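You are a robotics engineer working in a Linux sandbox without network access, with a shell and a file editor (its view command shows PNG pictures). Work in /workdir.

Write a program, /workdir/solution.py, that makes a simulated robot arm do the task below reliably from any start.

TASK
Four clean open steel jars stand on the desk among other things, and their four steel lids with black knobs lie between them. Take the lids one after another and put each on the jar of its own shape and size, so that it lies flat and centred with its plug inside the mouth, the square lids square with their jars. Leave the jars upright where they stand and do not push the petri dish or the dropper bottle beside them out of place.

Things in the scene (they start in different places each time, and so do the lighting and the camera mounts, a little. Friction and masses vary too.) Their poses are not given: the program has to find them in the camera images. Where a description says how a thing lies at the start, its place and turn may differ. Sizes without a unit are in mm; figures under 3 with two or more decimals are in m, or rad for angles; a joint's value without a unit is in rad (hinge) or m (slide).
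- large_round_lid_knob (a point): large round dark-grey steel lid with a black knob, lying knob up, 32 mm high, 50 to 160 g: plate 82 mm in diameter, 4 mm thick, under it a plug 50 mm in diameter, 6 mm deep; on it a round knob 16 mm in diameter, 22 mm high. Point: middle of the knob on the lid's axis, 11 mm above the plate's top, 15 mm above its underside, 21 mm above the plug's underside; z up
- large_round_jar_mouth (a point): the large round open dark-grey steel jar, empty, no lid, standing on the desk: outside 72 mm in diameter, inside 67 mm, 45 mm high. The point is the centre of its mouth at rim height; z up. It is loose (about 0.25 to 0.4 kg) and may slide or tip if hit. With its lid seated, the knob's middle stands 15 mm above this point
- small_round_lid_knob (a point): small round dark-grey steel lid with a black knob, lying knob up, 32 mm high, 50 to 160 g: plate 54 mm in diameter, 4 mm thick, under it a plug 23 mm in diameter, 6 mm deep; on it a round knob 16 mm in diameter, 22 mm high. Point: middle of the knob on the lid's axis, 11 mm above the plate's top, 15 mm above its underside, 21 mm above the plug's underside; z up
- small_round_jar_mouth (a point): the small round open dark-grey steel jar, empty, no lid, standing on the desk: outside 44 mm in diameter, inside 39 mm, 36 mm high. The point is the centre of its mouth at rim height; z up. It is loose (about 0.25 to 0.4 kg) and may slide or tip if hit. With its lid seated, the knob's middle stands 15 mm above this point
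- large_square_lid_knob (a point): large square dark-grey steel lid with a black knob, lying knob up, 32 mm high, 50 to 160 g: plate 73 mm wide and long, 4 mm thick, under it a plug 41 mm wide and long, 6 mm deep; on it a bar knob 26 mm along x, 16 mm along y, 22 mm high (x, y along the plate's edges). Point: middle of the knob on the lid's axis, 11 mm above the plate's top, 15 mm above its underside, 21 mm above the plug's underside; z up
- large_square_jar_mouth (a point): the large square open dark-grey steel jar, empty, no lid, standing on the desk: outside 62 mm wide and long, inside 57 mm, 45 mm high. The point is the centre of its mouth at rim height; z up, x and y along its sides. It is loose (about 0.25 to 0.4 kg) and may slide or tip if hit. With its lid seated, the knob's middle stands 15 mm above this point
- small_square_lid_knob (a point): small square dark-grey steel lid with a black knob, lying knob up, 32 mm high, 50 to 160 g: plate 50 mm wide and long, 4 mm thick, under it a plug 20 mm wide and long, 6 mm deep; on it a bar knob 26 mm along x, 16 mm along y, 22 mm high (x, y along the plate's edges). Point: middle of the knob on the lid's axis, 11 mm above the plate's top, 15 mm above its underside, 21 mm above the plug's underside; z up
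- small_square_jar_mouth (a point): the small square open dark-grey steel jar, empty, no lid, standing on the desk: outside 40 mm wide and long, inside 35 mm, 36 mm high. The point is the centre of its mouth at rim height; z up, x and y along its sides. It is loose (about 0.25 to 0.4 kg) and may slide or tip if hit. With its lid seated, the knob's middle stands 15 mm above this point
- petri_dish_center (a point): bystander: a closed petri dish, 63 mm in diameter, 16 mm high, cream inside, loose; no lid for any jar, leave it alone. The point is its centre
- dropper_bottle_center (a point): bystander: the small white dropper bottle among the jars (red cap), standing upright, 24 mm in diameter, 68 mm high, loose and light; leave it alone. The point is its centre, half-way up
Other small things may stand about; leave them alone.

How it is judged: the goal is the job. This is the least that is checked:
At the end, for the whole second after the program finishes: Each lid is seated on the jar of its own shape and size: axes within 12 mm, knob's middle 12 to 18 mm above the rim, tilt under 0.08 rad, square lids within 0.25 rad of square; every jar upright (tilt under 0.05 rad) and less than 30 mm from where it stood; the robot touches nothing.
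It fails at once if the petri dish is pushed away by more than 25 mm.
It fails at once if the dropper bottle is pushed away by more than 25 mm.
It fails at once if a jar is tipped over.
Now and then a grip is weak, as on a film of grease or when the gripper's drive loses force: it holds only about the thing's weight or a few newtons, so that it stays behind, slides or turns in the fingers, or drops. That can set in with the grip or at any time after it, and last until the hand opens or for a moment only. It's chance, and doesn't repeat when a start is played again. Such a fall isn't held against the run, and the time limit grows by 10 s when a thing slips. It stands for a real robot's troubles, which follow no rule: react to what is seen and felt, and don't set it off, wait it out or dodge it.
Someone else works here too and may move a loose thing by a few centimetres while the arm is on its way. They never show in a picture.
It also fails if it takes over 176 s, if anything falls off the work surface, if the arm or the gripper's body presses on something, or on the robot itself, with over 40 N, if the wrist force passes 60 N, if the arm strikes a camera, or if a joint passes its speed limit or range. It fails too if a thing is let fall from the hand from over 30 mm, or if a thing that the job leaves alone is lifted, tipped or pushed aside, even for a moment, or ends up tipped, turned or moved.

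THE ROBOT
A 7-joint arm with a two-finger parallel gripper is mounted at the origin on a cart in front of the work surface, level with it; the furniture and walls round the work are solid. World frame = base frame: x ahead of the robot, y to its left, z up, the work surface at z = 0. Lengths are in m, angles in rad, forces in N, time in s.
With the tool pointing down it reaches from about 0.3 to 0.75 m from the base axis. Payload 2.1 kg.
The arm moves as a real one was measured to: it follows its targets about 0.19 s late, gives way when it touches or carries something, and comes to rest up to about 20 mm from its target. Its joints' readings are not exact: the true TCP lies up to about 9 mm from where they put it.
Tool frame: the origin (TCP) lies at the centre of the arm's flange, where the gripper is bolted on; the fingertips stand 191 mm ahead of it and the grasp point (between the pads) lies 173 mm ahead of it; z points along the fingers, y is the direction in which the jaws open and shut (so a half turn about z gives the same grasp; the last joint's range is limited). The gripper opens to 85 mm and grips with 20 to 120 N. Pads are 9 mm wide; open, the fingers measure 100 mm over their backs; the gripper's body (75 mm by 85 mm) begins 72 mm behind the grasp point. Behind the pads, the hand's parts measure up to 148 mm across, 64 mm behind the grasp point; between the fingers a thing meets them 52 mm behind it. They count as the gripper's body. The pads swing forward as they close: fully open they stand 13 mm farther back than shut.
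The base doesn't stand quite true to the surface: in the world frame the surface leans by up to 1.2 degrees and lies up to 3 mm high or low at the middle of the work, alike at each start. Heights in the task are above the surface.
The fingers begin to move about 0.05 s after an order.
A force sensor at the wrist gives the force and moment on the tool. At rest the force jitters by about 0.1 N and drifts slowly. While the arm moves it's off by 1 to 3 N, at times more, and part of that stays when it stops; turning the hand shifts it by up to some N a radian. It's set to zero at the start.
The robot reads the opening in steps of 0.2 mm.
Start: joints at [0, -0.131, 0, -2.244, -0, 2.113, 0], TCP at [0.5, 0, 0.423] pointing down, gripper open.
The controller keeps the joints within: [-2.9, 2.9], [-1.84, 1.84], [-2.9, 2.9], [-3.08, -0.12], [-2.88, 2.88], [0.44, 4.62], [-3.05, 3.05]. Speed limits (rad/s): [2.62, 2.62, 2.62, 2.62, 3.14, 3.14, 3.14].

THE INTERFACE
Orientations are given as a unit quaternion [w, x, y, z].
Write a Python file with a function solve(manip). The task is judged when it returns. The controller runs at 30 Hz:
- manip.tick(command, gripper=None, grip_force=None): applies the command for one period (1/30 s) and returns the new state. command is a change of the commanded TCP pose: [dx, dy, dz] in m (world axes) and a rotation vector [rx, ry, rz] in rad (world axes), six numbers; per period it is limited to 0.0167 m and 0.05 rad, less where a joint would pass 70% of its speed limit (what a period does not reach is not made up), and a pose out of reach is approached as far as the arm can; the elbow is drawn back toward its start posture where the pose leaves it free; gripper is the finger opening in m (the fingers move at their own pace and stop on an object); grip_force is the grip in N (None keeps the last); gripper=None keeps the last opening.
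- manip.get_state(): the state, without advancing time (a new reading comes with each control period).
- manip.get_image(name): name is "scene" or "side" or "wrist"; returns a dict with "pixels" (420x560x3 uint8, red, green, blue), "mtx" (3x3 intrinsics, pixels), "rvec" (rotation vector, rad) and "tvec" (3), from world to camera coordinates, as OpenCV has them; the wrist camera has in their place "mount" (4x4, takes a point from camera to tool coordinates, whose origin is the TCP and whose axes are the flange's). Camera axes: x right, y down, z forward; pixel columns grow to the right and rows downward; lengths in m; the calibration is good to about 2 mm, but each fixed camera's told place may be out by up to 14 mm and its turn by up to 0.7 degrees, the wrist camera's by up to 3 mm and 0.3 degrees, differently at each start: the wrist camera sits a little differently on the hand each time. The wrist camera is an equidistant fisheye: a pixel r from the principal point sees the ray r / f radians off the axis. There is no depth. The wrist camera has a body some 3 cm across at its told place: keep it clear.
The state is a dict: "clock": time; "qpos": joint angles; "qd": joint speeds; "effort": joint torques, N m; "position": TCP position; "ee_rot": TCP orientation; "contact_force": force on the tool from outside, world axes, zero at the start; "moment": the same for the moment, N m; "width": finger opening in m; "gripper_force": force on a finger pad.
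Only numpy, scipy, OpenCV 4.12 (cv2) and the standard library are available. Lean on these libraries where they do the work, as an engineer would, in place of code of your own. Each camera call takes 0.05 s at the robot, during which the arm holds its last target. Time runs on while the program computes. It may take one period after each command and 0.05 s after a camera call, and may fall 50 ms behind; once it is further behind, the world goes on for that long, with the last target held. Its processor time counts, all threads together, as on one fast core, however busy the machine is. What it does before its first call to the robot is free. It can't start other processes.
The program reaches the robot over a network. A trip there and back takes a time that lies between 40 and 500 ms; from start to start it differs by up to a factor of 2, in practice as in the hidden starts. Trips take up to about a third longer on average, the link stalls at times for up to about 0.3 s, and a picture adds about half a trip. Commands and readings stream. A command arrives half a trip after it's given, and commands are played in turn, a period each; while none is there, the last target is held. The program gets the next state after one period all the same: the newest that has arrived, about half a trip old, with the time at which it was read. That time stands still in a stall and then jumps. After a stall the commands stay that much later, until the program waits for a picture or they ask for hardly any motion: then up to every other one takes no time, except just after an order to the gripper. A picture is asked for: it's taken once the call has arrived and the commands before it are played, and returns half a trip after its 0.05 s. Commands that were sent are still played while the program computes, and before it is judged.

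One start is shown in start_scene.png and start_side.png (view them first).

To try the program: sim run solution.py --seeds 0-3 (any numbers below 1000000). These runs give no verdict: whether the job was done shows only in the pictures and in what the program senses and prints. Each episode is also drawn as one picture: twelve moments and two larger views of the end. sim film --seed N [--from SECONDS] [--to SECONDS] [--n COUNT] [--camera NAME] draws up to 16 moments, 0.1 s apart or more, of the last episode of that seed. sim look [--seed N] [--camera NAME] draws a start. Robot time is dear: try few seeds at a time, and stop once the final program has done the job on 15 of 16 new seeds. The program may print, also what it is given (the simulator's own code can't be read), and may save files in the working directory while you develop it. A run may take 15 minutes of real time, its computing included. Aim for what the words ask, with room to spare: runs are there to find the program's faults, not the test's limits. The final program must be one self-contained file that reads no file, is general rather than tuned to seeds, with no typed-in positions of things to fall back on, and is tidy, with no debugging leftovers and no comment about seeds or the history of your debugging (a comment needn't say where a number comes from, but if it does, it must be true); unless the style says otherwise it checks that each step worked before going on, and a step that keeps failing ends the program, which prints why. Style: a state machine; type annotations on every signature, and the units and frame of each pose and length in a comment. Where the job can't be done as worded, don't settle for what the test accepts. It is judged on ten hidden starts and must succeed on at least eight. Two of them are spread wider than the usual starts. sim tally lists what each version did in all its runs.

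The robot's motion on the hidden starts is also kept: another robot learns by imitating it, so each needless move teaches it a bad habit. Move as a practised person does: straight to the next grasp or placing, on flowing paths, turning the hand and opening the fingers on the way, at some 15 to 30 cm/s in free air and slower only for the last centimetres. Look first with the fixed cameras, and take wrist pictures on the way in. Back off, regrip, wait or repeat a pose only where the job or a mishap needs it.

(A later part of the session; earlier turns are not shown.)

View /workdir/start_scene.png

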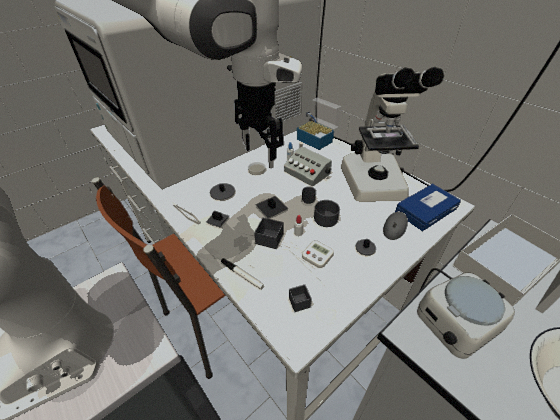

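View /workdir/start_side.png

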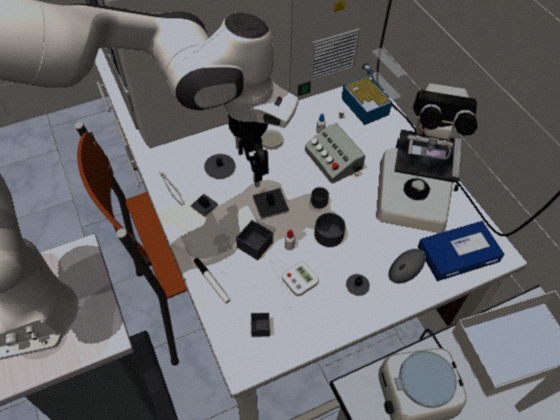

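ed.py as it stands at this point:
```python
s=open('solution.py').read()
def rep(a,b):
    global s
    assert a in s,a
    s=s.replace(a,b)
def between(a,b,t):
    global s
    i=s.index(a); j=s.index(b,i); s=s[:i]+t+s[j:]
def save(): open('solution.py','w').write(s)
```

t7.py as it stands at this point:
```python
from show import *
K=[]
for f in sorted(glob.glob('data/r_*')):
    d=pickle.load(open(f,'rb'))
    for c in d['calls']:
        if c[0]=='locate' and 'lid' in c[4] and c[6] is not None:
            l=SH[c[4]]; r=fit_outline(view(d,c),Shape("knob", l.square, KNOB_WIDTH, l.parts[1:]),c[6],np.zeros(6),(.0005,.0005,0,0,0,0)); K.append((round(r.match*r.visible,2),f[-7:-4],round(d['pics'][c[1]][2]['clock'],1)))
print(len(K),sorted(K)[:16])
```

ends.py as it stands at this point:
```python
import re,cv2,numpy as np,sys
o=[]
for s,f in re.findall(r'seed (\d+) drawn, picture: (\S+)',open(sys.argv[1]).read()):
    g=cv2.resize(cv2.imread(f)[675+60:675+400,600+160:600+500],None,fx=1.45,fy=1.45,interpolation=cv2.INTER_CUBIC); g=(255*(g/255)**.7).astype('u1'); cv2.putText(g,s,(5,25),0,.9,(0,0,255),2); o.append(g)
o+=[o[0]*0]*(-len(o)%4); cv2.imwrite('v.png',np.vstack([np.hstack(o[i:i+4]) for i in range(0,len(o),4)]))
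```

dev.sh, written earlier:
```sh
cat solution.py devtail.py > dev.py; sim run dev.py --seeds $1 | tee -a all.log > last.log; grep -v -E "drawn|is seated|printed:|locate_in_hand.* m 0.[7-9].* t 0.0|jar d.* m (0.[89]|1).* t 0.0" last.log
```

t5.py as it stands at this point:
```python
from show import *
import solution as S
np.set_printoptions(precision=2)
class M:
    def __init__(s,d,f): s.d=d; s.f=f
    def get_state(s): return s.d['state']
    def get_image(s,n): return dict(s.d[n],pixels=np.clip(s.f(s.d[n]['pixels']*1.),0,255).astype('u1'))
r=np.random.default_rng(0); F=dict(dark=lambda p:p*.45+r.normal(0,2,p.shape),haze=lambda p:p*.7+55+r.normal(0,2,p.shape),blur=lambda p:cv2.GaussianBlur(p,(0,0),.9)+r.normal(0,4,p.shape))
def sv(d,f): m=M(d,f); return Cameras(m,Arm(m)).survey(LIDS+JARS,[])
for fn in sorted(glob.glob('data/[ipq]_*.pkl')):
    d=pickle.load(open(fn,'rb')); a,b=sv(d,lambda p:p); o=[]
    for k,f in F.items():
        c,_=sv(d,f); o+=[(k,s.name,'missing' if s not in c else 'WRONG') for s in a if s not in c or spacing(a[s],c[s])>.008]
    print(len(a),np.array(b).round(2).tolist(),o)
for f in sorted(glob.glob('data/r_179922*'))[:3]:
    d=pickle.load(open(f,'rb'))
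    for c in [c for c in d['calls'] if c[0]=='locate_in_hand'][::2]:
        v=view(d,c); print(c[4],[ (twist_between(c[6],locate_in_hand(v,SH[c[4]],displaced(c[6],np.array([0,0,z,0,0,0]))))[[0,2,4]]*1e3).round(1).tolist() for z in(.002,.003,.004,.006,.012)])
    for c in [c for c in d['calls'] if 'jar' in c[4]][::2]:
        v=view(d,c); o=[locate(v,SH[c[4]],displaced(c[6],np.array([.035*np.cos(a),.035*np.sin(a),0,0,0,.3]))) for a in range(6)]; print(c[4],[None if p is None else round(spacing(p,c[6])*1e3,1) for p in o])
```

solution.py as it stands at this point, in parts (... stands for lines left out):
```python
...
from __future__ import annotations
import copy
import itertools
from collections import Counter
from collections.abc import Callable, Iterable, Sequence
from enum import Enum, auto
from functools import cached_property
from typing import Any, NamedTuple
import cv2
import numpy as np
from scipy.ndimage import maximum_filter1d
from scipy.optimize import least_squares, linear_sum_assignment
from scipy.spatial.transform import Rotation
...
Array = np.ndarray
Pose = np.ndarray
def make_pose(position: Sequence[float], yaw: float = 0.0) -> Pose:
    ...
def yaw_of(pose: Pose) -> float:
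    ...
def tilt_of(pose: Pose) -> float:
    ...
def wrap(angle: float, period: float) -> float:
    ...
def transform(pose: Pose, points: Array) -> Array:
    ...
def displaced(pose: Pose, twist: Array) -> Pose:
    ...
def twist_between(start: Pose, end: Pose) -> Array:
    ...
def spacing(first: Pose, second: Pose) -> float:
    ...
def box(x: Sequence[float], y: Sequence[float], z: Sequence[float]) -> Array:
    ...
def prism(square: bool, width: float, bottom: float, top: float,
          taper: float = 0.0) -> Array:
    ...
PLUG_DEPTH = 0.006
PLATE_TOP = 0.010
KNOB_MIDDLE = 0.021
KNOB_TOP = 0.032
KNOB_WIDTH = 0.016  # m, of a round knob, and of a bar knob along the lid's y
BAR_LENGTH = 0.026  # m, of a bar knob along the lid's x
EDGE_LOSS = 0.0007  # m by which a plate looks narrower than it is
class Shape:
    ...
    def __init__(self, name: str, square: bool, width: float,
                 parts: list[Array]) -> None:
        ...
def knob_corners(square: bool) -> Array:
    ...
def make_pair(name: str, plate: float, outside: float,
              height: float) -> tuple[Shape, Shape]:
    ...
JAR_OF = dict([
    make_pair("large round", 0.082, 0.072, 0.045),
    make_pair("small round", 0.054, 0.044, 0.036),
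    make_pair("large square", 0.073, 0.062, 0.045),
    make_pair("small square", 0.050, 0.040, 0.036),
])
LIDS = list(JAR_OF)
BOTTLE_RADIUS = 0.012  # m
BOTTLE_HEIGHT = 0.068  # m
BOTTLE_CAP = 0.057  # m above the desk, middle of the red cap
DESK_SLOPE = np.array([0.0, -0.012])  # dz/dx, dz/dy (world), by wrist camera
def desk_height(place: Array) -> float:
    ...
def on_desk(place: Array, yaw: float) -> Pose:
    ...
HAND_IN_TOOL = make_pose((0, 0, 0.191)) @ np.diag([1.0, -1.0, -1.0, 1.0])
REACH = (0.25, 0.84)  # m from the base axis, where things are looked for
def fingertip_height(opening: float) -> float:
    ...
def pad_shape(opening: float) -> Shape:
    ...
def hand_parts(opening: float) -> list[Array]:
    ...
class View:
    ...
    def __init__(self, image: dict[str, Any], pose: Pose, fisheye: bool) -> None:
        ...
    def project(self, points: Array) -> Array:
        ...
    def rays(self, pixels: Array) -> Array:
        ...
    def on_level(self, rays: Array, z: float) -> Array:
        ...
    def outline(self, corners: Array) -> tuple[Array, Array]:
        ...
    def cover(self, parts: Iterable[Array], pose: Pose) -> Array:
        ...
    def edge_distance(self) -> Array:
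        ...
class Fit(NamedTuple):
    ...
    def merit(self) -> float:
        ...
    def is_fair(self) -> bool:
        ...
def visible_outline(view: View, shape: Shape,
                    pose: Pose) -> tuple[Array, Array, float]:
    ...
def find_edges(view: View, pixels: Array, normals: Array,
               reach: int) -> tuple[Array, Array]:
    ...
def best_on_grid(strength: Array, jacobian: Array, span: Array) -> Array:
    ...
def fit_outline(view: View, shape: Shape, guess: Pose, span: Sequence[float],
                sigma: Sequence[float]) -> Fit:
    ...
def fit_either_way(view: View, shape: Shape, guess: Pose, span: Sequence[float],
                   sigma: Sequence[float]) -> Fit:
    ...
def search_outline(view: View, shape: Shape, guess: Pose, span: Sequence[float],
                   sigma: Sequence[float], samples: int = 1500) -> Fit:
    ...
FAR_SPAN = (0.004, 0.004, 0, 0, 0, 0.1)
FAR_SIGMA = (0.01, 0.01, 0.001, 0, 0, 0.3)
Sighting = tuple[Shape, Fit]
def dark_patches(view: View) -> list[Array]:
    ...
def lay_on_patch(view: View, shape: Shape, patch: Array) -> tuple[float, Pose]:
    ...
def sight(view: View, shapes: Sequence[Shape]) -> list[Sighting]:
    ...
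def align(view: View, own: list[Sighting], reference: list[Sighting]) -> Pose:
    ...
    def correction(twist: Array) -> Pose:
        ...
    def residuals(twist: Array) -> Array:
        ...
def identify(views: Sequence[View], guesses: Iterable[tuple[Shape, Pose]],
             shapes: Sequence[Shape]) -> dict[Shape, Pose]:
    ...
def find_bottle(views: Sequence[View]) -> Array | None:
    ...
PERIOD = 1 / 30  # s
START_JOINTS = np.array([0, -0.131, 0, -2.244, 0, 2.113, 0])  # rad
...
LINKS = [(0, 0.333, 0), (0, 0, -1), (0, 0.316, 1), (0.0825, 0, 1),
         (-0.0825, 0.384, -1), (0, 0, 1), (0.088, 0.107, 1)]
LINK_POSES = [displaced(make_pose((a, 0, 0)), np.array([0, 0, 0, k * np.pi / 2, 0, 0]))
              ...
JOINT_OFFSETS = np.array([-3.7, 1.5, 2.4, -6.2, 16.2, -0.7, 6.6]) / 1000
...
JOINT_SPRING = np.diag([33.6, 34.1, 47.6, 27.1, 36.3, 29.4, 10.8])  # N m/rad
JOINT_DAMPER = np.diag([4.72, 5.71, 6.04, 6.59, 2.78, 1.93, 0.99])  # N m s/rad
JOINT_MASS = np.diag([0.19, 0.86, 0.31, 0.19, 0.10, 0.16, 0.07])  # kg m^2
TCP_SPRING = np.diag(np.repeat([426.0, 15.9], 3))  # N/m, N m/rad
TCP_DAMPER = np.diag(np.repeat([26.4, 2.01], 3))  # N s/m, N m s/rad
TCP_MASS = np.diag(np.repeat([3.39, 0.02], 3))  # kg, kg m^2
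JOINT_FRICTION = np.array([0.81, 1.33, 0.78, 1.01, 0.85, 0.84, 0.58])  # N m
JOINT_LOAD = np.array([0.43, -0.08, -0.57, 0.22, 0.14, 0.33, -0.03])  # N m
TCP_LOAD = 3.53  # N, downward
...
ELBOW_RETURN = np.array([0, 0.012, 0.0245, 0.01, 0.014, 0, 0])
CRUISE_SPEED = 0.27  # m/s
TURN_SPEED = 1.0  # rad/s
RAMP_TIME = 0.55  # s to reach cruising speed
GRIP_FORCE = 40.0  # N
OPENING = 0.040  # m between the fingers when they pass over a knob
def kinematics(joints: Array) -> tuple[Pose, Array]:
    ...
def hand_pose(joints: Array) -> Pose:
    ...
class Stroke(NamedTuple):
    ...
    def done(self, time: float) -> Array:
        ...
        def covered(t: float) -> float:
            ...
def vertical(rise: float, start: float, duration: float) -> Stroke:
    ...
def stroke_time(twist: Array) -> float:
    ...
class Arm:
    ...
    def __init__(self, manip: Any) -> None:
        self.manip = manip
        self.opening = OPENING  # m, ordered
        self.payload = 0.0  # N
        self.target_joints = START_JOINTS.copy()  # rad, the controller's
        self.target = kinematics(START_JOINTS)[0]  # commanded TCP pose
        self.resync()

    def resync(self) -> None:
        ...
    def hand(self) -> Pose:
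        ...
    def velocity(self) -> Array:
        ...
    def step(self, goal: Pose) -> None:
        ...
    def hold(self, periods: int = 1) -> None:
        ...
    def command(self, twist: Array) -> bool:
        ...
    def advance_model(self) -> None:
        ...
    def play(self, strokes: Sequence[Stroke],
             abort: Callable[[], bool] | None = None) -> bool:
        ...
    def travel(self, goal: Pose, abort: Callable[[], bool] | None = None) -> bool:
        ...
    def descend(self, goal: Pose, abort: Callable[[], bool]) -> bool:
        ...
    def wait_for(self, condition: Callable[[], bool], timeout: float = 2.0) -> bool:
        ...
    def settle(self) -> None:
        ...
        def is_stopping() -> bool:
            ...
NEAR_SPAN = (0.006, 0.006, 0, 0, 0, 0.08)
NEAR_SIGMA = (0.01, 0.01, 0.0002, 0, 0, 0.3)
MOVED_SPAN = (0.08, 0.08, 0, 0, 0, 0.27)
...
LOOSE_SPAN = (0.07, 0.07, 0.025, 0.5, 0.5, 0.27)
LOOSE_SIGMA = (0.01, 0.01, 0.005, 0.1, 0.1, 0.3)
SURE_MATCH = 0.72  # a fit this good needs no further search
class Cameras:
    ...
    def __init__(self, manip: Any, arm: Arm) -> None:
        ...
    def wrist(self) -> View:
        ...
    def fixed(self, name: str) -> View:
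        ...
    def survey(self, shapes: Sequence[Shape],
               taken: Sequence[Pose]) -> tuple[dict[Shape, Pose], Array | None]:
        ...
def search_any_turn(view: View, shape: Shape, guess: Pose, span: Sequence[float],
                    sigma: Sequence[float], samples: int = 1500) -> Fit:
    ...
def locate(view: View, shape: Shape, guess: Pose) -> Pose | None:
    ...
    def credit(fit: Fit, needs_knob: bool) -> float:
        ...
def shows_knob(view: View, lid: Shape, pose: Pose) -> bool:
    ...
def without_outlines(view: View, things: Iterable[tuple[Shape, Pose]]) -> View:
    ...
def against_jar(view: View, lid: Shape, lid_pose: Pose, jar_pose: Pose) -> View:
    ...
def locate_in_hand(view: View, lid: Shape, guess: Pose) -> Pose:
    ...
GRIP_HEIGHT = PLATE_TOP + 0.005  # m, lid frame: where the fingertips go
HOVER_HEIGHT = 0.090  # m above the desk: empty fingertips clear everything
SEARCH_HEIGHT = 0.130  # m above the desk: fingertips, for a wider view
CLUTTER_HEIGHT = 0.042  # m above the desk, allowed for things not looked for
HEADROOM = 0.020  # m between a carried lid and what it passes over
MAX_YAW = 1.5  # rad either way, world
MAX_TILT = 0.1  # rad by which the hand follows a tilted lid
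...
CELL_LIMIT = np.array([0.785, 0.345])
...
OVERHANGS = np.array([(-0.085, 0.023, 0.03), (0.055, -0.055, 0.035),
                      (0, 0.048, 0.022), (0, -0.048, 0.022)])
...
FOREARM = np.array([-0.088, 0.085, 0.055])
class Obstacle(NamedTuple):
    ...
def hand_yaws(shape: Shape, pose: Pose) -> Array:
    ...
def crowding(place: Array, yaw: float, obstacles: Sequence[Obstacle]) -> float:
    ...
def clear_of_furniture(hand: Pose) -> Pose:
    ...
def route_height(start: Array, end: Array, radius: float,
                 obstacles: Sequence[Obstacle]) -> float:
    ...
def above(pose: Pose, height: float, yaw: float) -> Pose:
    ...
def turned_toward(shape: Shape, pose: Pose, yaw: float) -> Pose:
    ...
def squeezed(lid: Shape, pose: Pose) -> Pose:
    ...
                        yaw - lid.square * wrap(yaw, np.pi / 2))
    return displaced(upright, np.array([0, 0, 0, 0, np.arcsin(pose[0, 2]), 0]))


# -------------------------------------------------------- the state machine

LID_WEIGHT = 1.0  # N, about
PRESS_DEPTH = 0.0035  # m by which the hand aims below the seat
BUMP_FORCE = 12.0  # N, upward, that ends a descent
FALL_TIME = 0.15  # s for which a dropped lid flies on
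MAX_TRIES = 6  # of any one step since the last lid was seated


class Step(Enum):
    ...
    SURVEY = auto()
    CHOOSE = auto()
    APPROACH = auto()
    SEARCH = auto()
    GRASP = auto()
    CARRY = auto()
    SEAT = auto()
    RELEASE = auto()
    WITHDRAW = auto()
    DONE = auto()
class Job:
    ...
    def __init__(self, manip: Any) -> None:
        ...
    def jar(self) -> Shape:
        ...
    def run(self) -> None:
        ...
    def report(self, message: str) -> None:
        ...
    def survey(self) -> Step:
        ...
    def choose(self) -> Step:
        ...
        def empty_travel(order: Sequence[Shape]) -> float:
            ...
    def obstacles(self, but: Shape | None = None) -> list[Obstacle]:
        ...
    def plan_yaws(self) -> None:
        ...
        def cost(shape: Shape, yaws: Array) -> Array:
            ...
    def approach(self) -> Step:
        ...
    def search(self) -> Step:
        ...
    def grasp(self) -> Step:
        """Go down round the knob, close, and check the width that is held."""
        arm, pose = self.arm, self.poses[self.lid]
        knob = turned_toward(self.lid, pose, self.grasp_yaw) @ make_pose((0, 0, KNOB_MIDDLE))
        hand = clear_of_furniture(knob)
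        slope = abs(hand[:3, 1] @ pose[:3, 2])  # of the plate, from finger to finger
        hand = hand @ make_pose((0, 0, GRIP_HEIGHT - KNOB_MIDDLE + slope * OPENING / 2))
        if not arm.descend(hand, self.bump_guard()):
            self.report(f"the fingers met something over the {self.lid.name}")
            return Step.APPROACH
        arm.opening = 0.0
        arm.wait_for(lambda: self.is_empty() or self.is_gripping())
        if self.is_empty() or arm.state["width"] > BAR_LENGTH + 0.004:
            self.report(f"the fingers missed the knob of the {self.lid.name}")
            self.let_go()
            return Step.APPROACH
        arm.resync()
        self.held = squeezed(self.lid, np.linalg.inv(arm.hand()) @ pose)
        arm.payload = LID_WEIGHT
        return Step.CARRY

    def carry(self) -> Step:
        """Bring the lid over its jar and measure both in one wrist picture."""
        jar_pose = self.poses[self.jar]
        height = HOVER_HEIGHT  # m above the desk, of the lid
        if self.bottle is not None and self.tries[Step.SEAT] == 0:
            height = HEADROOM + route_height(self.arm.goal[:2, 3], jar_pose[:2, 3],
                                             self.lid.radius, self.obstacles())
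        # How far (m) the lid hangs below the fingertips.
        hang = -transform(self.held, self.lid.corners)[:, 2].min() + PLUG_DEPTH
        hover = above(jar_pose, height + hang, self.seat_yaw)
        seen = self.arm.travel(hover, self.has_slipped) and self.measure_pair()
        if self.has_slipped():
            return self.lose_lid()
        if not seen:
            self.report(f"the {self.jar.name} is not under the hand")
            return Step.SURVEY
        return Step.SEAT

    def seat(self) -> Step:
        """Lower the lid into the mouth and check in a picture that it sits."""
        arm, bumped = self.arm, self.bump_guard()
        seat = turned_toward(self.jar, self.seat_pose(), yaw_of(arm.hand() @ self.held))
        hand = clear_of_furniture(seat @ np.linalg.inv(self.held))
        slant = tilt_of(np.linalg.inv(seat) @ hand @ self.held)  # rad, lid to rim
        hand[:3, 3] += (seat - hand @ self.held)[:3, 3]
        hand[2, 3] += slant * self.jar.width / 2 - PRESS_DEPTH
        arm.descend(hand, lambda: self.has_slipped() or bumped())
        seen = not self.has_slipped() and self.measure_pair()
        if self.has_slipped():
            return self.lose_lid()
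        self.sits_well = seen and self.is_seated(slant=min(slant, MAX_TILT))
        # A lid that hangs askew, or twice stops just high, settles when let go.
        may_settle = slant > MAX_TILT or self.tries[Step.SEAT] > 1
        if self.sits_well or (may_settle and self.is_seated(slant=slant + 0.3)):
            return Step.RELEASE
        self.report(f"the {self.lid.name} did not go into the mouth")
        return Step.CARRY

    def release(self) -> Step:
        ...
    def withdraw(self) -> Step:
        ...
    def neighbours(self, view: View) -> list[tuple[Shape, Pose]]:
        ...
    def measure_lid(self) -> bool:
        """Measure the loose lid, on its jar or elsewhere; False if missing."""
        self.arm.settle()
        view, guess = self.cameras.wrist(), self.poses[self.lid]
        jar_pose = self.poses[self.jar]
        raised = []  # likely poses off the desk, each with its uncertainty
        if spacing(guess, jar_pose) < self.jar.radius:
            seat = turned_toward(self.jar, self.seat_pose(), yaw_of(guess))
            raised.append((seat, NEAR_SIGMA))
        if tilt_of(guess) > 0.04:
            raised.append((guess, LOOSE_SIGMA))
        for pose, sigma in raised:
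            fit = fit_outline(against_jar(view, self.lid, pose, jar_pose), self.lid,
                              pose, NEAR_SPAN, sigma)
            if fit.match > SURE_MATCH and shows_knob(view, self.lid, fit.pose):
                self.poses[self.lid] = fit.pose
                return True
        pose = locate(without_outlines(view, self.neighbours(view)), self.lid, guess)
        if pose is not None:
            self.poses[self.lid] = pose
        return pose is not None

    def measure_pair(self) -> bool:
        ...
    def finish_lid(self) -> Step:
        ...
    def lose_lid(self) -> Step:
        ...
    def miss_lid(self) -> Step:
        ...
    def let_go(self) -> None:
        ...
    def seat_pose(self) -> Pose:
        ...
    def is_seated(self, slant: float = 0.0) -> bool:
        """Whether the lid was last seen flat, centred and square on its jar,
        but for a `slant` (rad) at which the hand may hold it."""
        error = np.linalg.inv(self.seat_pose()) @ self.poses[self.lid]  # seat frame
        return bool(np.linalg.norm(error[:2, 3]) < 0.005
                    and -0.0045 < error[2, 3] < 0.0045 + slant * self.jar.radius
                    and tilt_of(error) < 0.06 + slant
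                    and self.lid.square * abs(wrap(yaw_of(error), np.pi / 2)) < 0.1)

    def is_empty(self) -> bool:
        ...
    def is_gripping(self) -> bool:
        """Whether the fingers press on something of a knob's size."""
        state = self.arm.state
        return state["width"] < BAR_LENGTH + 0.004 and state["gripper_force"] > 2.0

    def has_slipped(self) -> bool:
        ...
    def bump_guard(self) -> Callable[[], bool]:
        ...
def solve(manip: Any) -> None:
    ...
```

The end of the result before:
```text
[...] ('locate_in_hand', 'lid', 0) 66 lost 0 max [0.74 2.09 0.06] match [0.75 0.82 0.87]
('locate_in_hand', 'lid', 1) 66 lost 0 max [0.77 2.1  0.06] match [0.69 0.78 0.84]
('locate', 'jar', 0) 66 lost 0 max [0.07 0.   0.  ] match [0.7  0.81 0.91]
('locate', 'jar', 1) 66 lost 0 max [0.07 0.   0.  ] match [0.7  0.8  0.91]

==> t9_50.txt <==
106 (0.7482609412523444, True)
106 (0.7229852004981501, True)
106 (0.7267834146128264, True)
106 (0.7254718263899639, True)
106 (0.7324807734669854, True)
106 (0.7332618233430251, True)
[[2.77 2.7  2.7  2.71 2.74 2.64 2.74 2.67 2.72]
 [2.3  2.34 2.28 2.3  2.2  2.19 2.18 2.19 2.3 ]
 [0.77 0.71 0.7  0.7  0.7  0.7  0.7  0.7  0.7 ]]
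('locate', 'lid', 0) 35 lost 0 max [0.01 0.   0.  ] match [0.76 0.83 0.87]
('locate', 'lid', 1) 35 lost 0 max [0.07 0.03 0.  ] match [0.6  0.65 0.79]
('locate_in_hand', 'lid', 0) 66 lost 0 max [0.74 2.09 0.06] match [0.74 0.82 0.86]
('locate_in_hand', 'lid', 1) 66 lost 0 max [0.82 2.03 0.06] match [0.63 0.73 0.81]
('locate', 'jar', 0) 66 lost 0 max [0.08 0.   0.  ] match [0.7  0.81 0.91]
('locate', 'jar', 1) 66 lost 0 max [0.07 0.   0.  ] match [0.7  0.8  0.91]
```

```bash
cd /workdir; python3 - <<'E'
from ed import *
rep("NOISEK=25\n",""); rep("NOISEK","12")
rep("PRESS_DEPTH = 0.0035  # m by which the hand aims below the seat","PRESS_FORCE = 2.0  # N with which a lid is set on the rim")
rep(" / 2 - PRESS_DEPTH\n"," / 2\n        arm.payload = LID_WEIGHT - PRESS_FORCE\n")
rep("        arm.payload = LID_WEIGHT\n        return Step.CARRY","        return Step.CARRY")
rep("        jar_pose = self.poses[self.jar]\n        height =","        self.arm.payload = LID_WEIGHT\n        jar_pose = self.poses[self.jar]\n        height =")
rep("self.payload = 0.0  # N\n","self.payload = 0.0  # N, expected downward pull on the hand\n")
rep('''        return state["width"] < BAR_LENGTH + 0.004 and''','''        return state["width"] < BAR_LENGTH + 0.004 and''')
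save()
t=open('t5.py').read(); a=t.index("    for c in [c for c in d['calls'] if c[0]=='locate_in"); b=t.index("    for c in [c for c in d['calls'] if 'jar'")
open('t5.py','w').write((t[:a]+t[b:]).replace("np.array(b).round(2).tolist()","b"))
E
OMP_NUM_THREADS=1 python3 t5.py; python3 t7.py; sh dev.sh 106;  sh dev.sh 101
```

```text
8 [ 0.6  -0.07] []
8 [ 0.58 -0.  ] []
8 [0.43 0.08] []
8 [0.68 0.04] []
8 [ 0.65 -0.12] []
8 [ 0.58 -0.01] []
8 [ 0.55 -0.08] []
8 [ 0.69 -0.13] []
8 [0.59 0.01] []
8 [ 0.42 -0.05] []
8 [ 0.6  -0.01] []
8 [ 0.54 -0.02] []
8 [ 0.58 -0.06] []
8 [ 0.59 -0.02] []
8 [0.56 0.01] []
8 [ 0.58 -0.07] [('haze', 'small square lid', 'missing')]
8 [ 0.6  -0.09] []
8 [ 0.51 -0.08] []
8 [0.51 0.03] []
8 [0.52 0.05] []
large round jar [0.0, 0.0, 0.1, 0.0, 0.1, 0.1]
large square jar [0.0, 0.1, 0.1, 0.1, 0.1, 0.1]
small square jar [0.0, 0.1, 0.1, 0.0, 0.1, 0.1]
small round jar [0.0, 0.1, 0.1, 0.0, 0.1, 0.1]
large round jar [0.0, 0.1, 0.1, 0.0, 0.1, 0.1]
small square jar [0.1, 0.1, 0.1, 0.1, 0.1, 0.2]
small round jar [0.1, 0.2, 0.2, 0.1, 0.1, 0.1]
large square jar [0.1, 0.1, 0.1, 0.0, 0.1, 0.1]
large round jar [0.0, 0.1, 0.1, 0.0, 0.1, 0.1]
large square jar [0.1, 0.1, 0.1, 0.1, 0.1, 0.2]
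small round jar [0.0, 0.1, 0.1, 0.0, 0.1, 0.1]
small square jar [0.0, 0.1, 0.1, 0.0, 0.1, 0.1]
105 [(0.0, '251', 10.8), (0.0, '251', 29.3), (0.15, '204', 52.1), (0.15, '854', 9.4), (0.31, '251', 52.9), (0.33, '724', 62.3), (0.62, '745', 58.2), (0.63, '204', 43.9), (0.64, '724', 55.3), (0.67, '745', 30.9), (0.68, '061', 13.0), (0.68, '133', 10.6), (0.69, '133', 49.7), (0.69, '251', 45.2), (0.69, '508', 17.7), (0.7, '508', 37.2)]
seed 106: ran (44.59 s, 0.49 s of it while the program computed)
  peaks (forces smoothed over 0.04 s; joint_speed as a share of its limit): {'wrist_N': 10.12, 'joint_speed': 0.49}
           4.5 locate large square lid d [ 0.1  2.1  0.1 -0.   0.   4.7] m 0.85 v 1.00 t 0.02
           6.3 grasp lid in hand [  0.    0.3 -16. ] w 15.4 F 9 yaw -0.66 at [654.   62.9]
          10.7 seat err [-0.  -0.1 -0.3] tilt 0.001 yaw 0.005 fz 1.7 [533.6  10.9]
          14.2 locate small round lid d [-1.   0.5 -0.   0.   0.   0. ] m 0.79 v 1.00 t 0.01
          16.0 grasp lid in hand [ -1.2   0.1 -15.7] w 13.3 F 40 yaw -0.10 at [ 403.6 -230.4]
          18.5 locate small round jar d [-1.4  1.2  0.   0.   0.   0. ] m 0.76 v 0.46 t 0.00
          20.4 seat err [-1.2  1.1  1.1] tilt 0.002 yaw -0.000 fz 1.7 [ 574.4 -293.2]
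          23.3 locate large round lid d [-0.8 -0.5  0.1  0.   0.   0. ] m 0.90 v 0.97 t 0.01
          25.1 grasp lid in hand [  0.   -0.  -16.3] w 13.4 F 41 yaw -0.10 at [ 674.6 -179.8]
          30.1 seat err [-1.3 -1.1 -1.8] tilt 0.003 yaw -0.000 fz 1.5 [455.3  95.8]
          33.5 locate small square lid d [ 0.5 -0.3  0.1 -0.  -0.  -0.1] m 0.82 v 1.00 t 0.02
          35.3 grasp lid in hand [  0.1  -0.6 -17. ] w 13.7 F 43 yaw 0.55 at [676.3 243.9]
          39.9 seat err [ 0.5 -0.2  0.8] tilt 0.002 yaw -0.001 fz 2.2 [423.8 209.5]
      41.4 s  all four jars are closed
    data/r_1799222519373448364.pkl
1 run
seed 101: ran (46.38 s, 0.34 s of it while the program computed)
  peaks (forces smoothed over 0.04 s; joint_speed as a share of its limit): {'wrist_N': 7.64, 'joint_speed': 0.33}
           4.2 locate small round lid d [-0.2 -0.4 -0.1  0.   0.   0. ] m 0.85 v 1.00 t 0.01
           5.9 grasp lid in hand [ -0.3   0.3 -15.9] w 14.3 F 23 yaw -0.30 at [562.7 -16.6]
           8.5 locate small round jar d [1.2 0.6 0.  0.  0.  0. ] m 0.77 v 0.46 t 0.00
          10.3 seat err [ 1.6 -0.6 -0.2] tilt 0.003 yaw -0.000 fz 2.3 [528.5 172.5]
          13.1 locate large round lid d [ 1.9  1.1 -0.1  0.   0.   0. ] m 0.89 v 0.97 t 0.01
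          14.9 grasp lid in hand [ -1.   -1.4 -17. ] w 14.3 F 24 yaw -0.20 at [485.  273.3]
          20.5 seat err [0.5 1.9 2.2] tilt 0.003 yaw 0.000 fz 5.0 [ 666.1 -203.7]
          23.3 locate small square lid d [-1.3 -0.4  0.   0.   0.  -4.5] m 0.88 v 1.00 t 0.02
          25.1 grasp lid in hand [  0.   -0.2 -16.2] w 13.7 F 43 yaw -0.43 at [ 647.5 -301.4]
          30.4 seat err [ 0.8 -0.6  1.1] tilt 0.006 yaw 0.001 fz 4.3 [538.4  79.6]
          34.3 locate large square lid d [-2.4  1.4  0.   0.   0.  -0. ] m 0.87 v 0.97 t 0.02
          36.0 grasp lid in hand [ -0.3  -0.6 -15.9] w 13.7 F 43 yaw -0.22 at [ 485.7 -284.6]
          41.5 seat err [ 0.2 -0.7  0.6] tilt 0.002 yaw -0.005 fz 2.6 [633.3 142.7]
      43.1 s  all four jars are closed
    data/r_1799222668861746296.pkl
1 run
```

```bash
cd /workdir; sed -i 's/and -0.0045 < error\[2, 3\] < 0.0045/and abs(error[2, 3]) < 0.0045/' solution.py; sim run solution.py --seeds 200-207 > f2.log; grep -v -E "drawn|printed" f2.log; python3 ends.py f2.log
```

View /workdir/v.png

```text
seed 200: ran (36.21 s, 0.33 s of it while the program computed)
  peaks (forces smoothed over 0.04 s; joint_speed as a share of its limit): {'wrist_N': 12.23, 'joint_speed': 0.39}
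       9.4 s  the large round lid is seated, 0.8 mm off centre
      17.4 s  the small square lid is seated, 1.4 mm off centre
      25.3 s  the small round lid is seated, 1.2 mm off centre
      33.6 s  the large square lid is seated, 1.1 mm off centre
      34.6 s  all four jars are closed
seed 201: ran (50.0 s, 0.3 s of it while the program computed)
  peaks (forces smoothed over 0.04 s; joint_speed as a share of its limit): {'wrist_N': 11.57, 'joint_speed': 0.39}
       7.8 s  the large square lid slipped out of the fingers
      17.1 s  the large square lid is seated, 0.4 mm off centre
      26.3 s  the small square lid is seated, 1.5 mm off centre
      36.0 s  the large round lid is seated, 1.2 mm off centre
      47.1 s  the small round lid is seated, 1.6 mm off centre
      48.3 s  all four jars are closed
seed 202: ran (53.14 s, 0.3 s of it while the program computed)
  peaks (forces smoothed over 0.04 s; joint_speed as a share of its limit): {'wrist_N': 12.41, 'joint_speed': 0.39}
      11.9 s  the large round lid is seated, 2.2 mm off centre
      17.8 s  the small square lid slipped out of the fingers
      27.7 s  the small square lid is seated, 0.3 mm off centre
      38.7 s  the small round lid is seated, 1.4 mm off centre
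      50.2 s  the large square lid is seated, 0.2 mm off centre
      51.4 s  all four jars are closed
seed 203: ran (43.79 s, 0.51 s of it while the program computed)
  peaks (forces smoothed over 0.04 s; joint_speed as a share of its limit): {'wrist_N': 11.31, 'joint_speed': 0.43}; upsets: ['large_round_lid was moved 23 mm at 2.5 s']
      10.2 s  the large square lid is seated, 1.8 mm off centre
      19.4 s  the small square lid is seated, 0.6 mm off centre
      28.2 s  the small round lid is seated, 1.4 mm off centre
      30.2 s  the large round lid lies 23 mm from where it was
      36.3 s  the large round lid did not go into the mouth
      41.1 s  the large round lid is seated, 2.1 mm off centre
      42.2 s  all four jars are closed
seed 204: ran (44.71 s, 0.46 s of it while the program computed)
  peaks (forces smoothed over 0.04 s; joint_speed as a share of its limit): {'wrist_N': 8.11, 'joint_speed': 0.38}
      11.4 s  the small square lid is seated, 1.6 mm off centre
      20.1 s  the small round lid is seated, 2.5 mm off centre
      28.5 s  the large square lid is seated, 0.8 mm off centre
      33.9 s  the large round lid slipped out of the fingers
      41.9 s  the large round lid is seated, 1.5 mm off centre
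      43.0 s  all four jars are closed
seed 205: ran (37.3 s, 0.56 s of it while the program computed)
  peaks (forces smoothed over 0.04 s; joint_speed as a share of its limit): {'wrist_N': 9.18, 'joint_speed': 0.41}; upsets: ['large_round_lid was moved 21 mm at 2.9 s']
       4.3 s  the large round lid lies 23 mm from where it was
      10.0 s  the large round lid is seated, 0.6 mm off centre
      18.2 s  the small round lid is seated, 1.3 mm off centre
      26.2 s  the small square lid is seated, 0.9 mm off centre
      34.7 s  the large square lid is seated, 0.7 mm off centre
      35.7 s  all four jars are closed
seed 206: ran (58.77 s, 0.52 s of it while the program computed)
  peaks (forces smoothed over 0.04 s; joint_speed as a share of its limit): {'wrist_N': 10.28, 'joint_speed': 0.35}; upsets: ['large_round_lid was moved 22 mm at 3.2 s']
      11.2 s  the large square lid is seated, 1.0 mm off centre
      21.7 s  the small square lid is seated, 2.0 mm off centre
      24.3 s  the large round lid lies 23 mm from where it was
      31.5 s  the large round lid did not go into the mouth
      35.1 s  the large round lid did not go into the mouth
      37.4 s  the large round jar is not under the hand
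      45.3 s  the large round lid is seated, 2.2 mm off centre
      55.9 s  the small round lid is seated, 1.5 mm off centre
      57.1 s  all four jars are closed
seed 207: ran (53.99 s, 0.85 s of it while the program computed)
  peaks (forces smoothed over 0.04 s; joint_speed as a share of its limit): {'wrist_N': 11.06, 'joint_speed': 0.41}; upsets: ['large_round_lid was moved 16 mm at 3.3 s']
       1.7 s  the survey does not show: large square jar
       5.0 s  the large round lid lies 16 mm from where it was
      12.1 s  the large round lid is seated, 1.0 mm off centre
      22.4 s  the small round lid is seated, 2.1 mm off centre
      31.7 s  the small square lid is seated, 1.3 mm off centre
      33.6 s  the survey does not show: large square jar
      37.8 s  the survey does not show: large square jar
      51.2 s  the large square lid is seated, 1.3 mm off centre
      52.3 s  all four jars are closed
8 run
```

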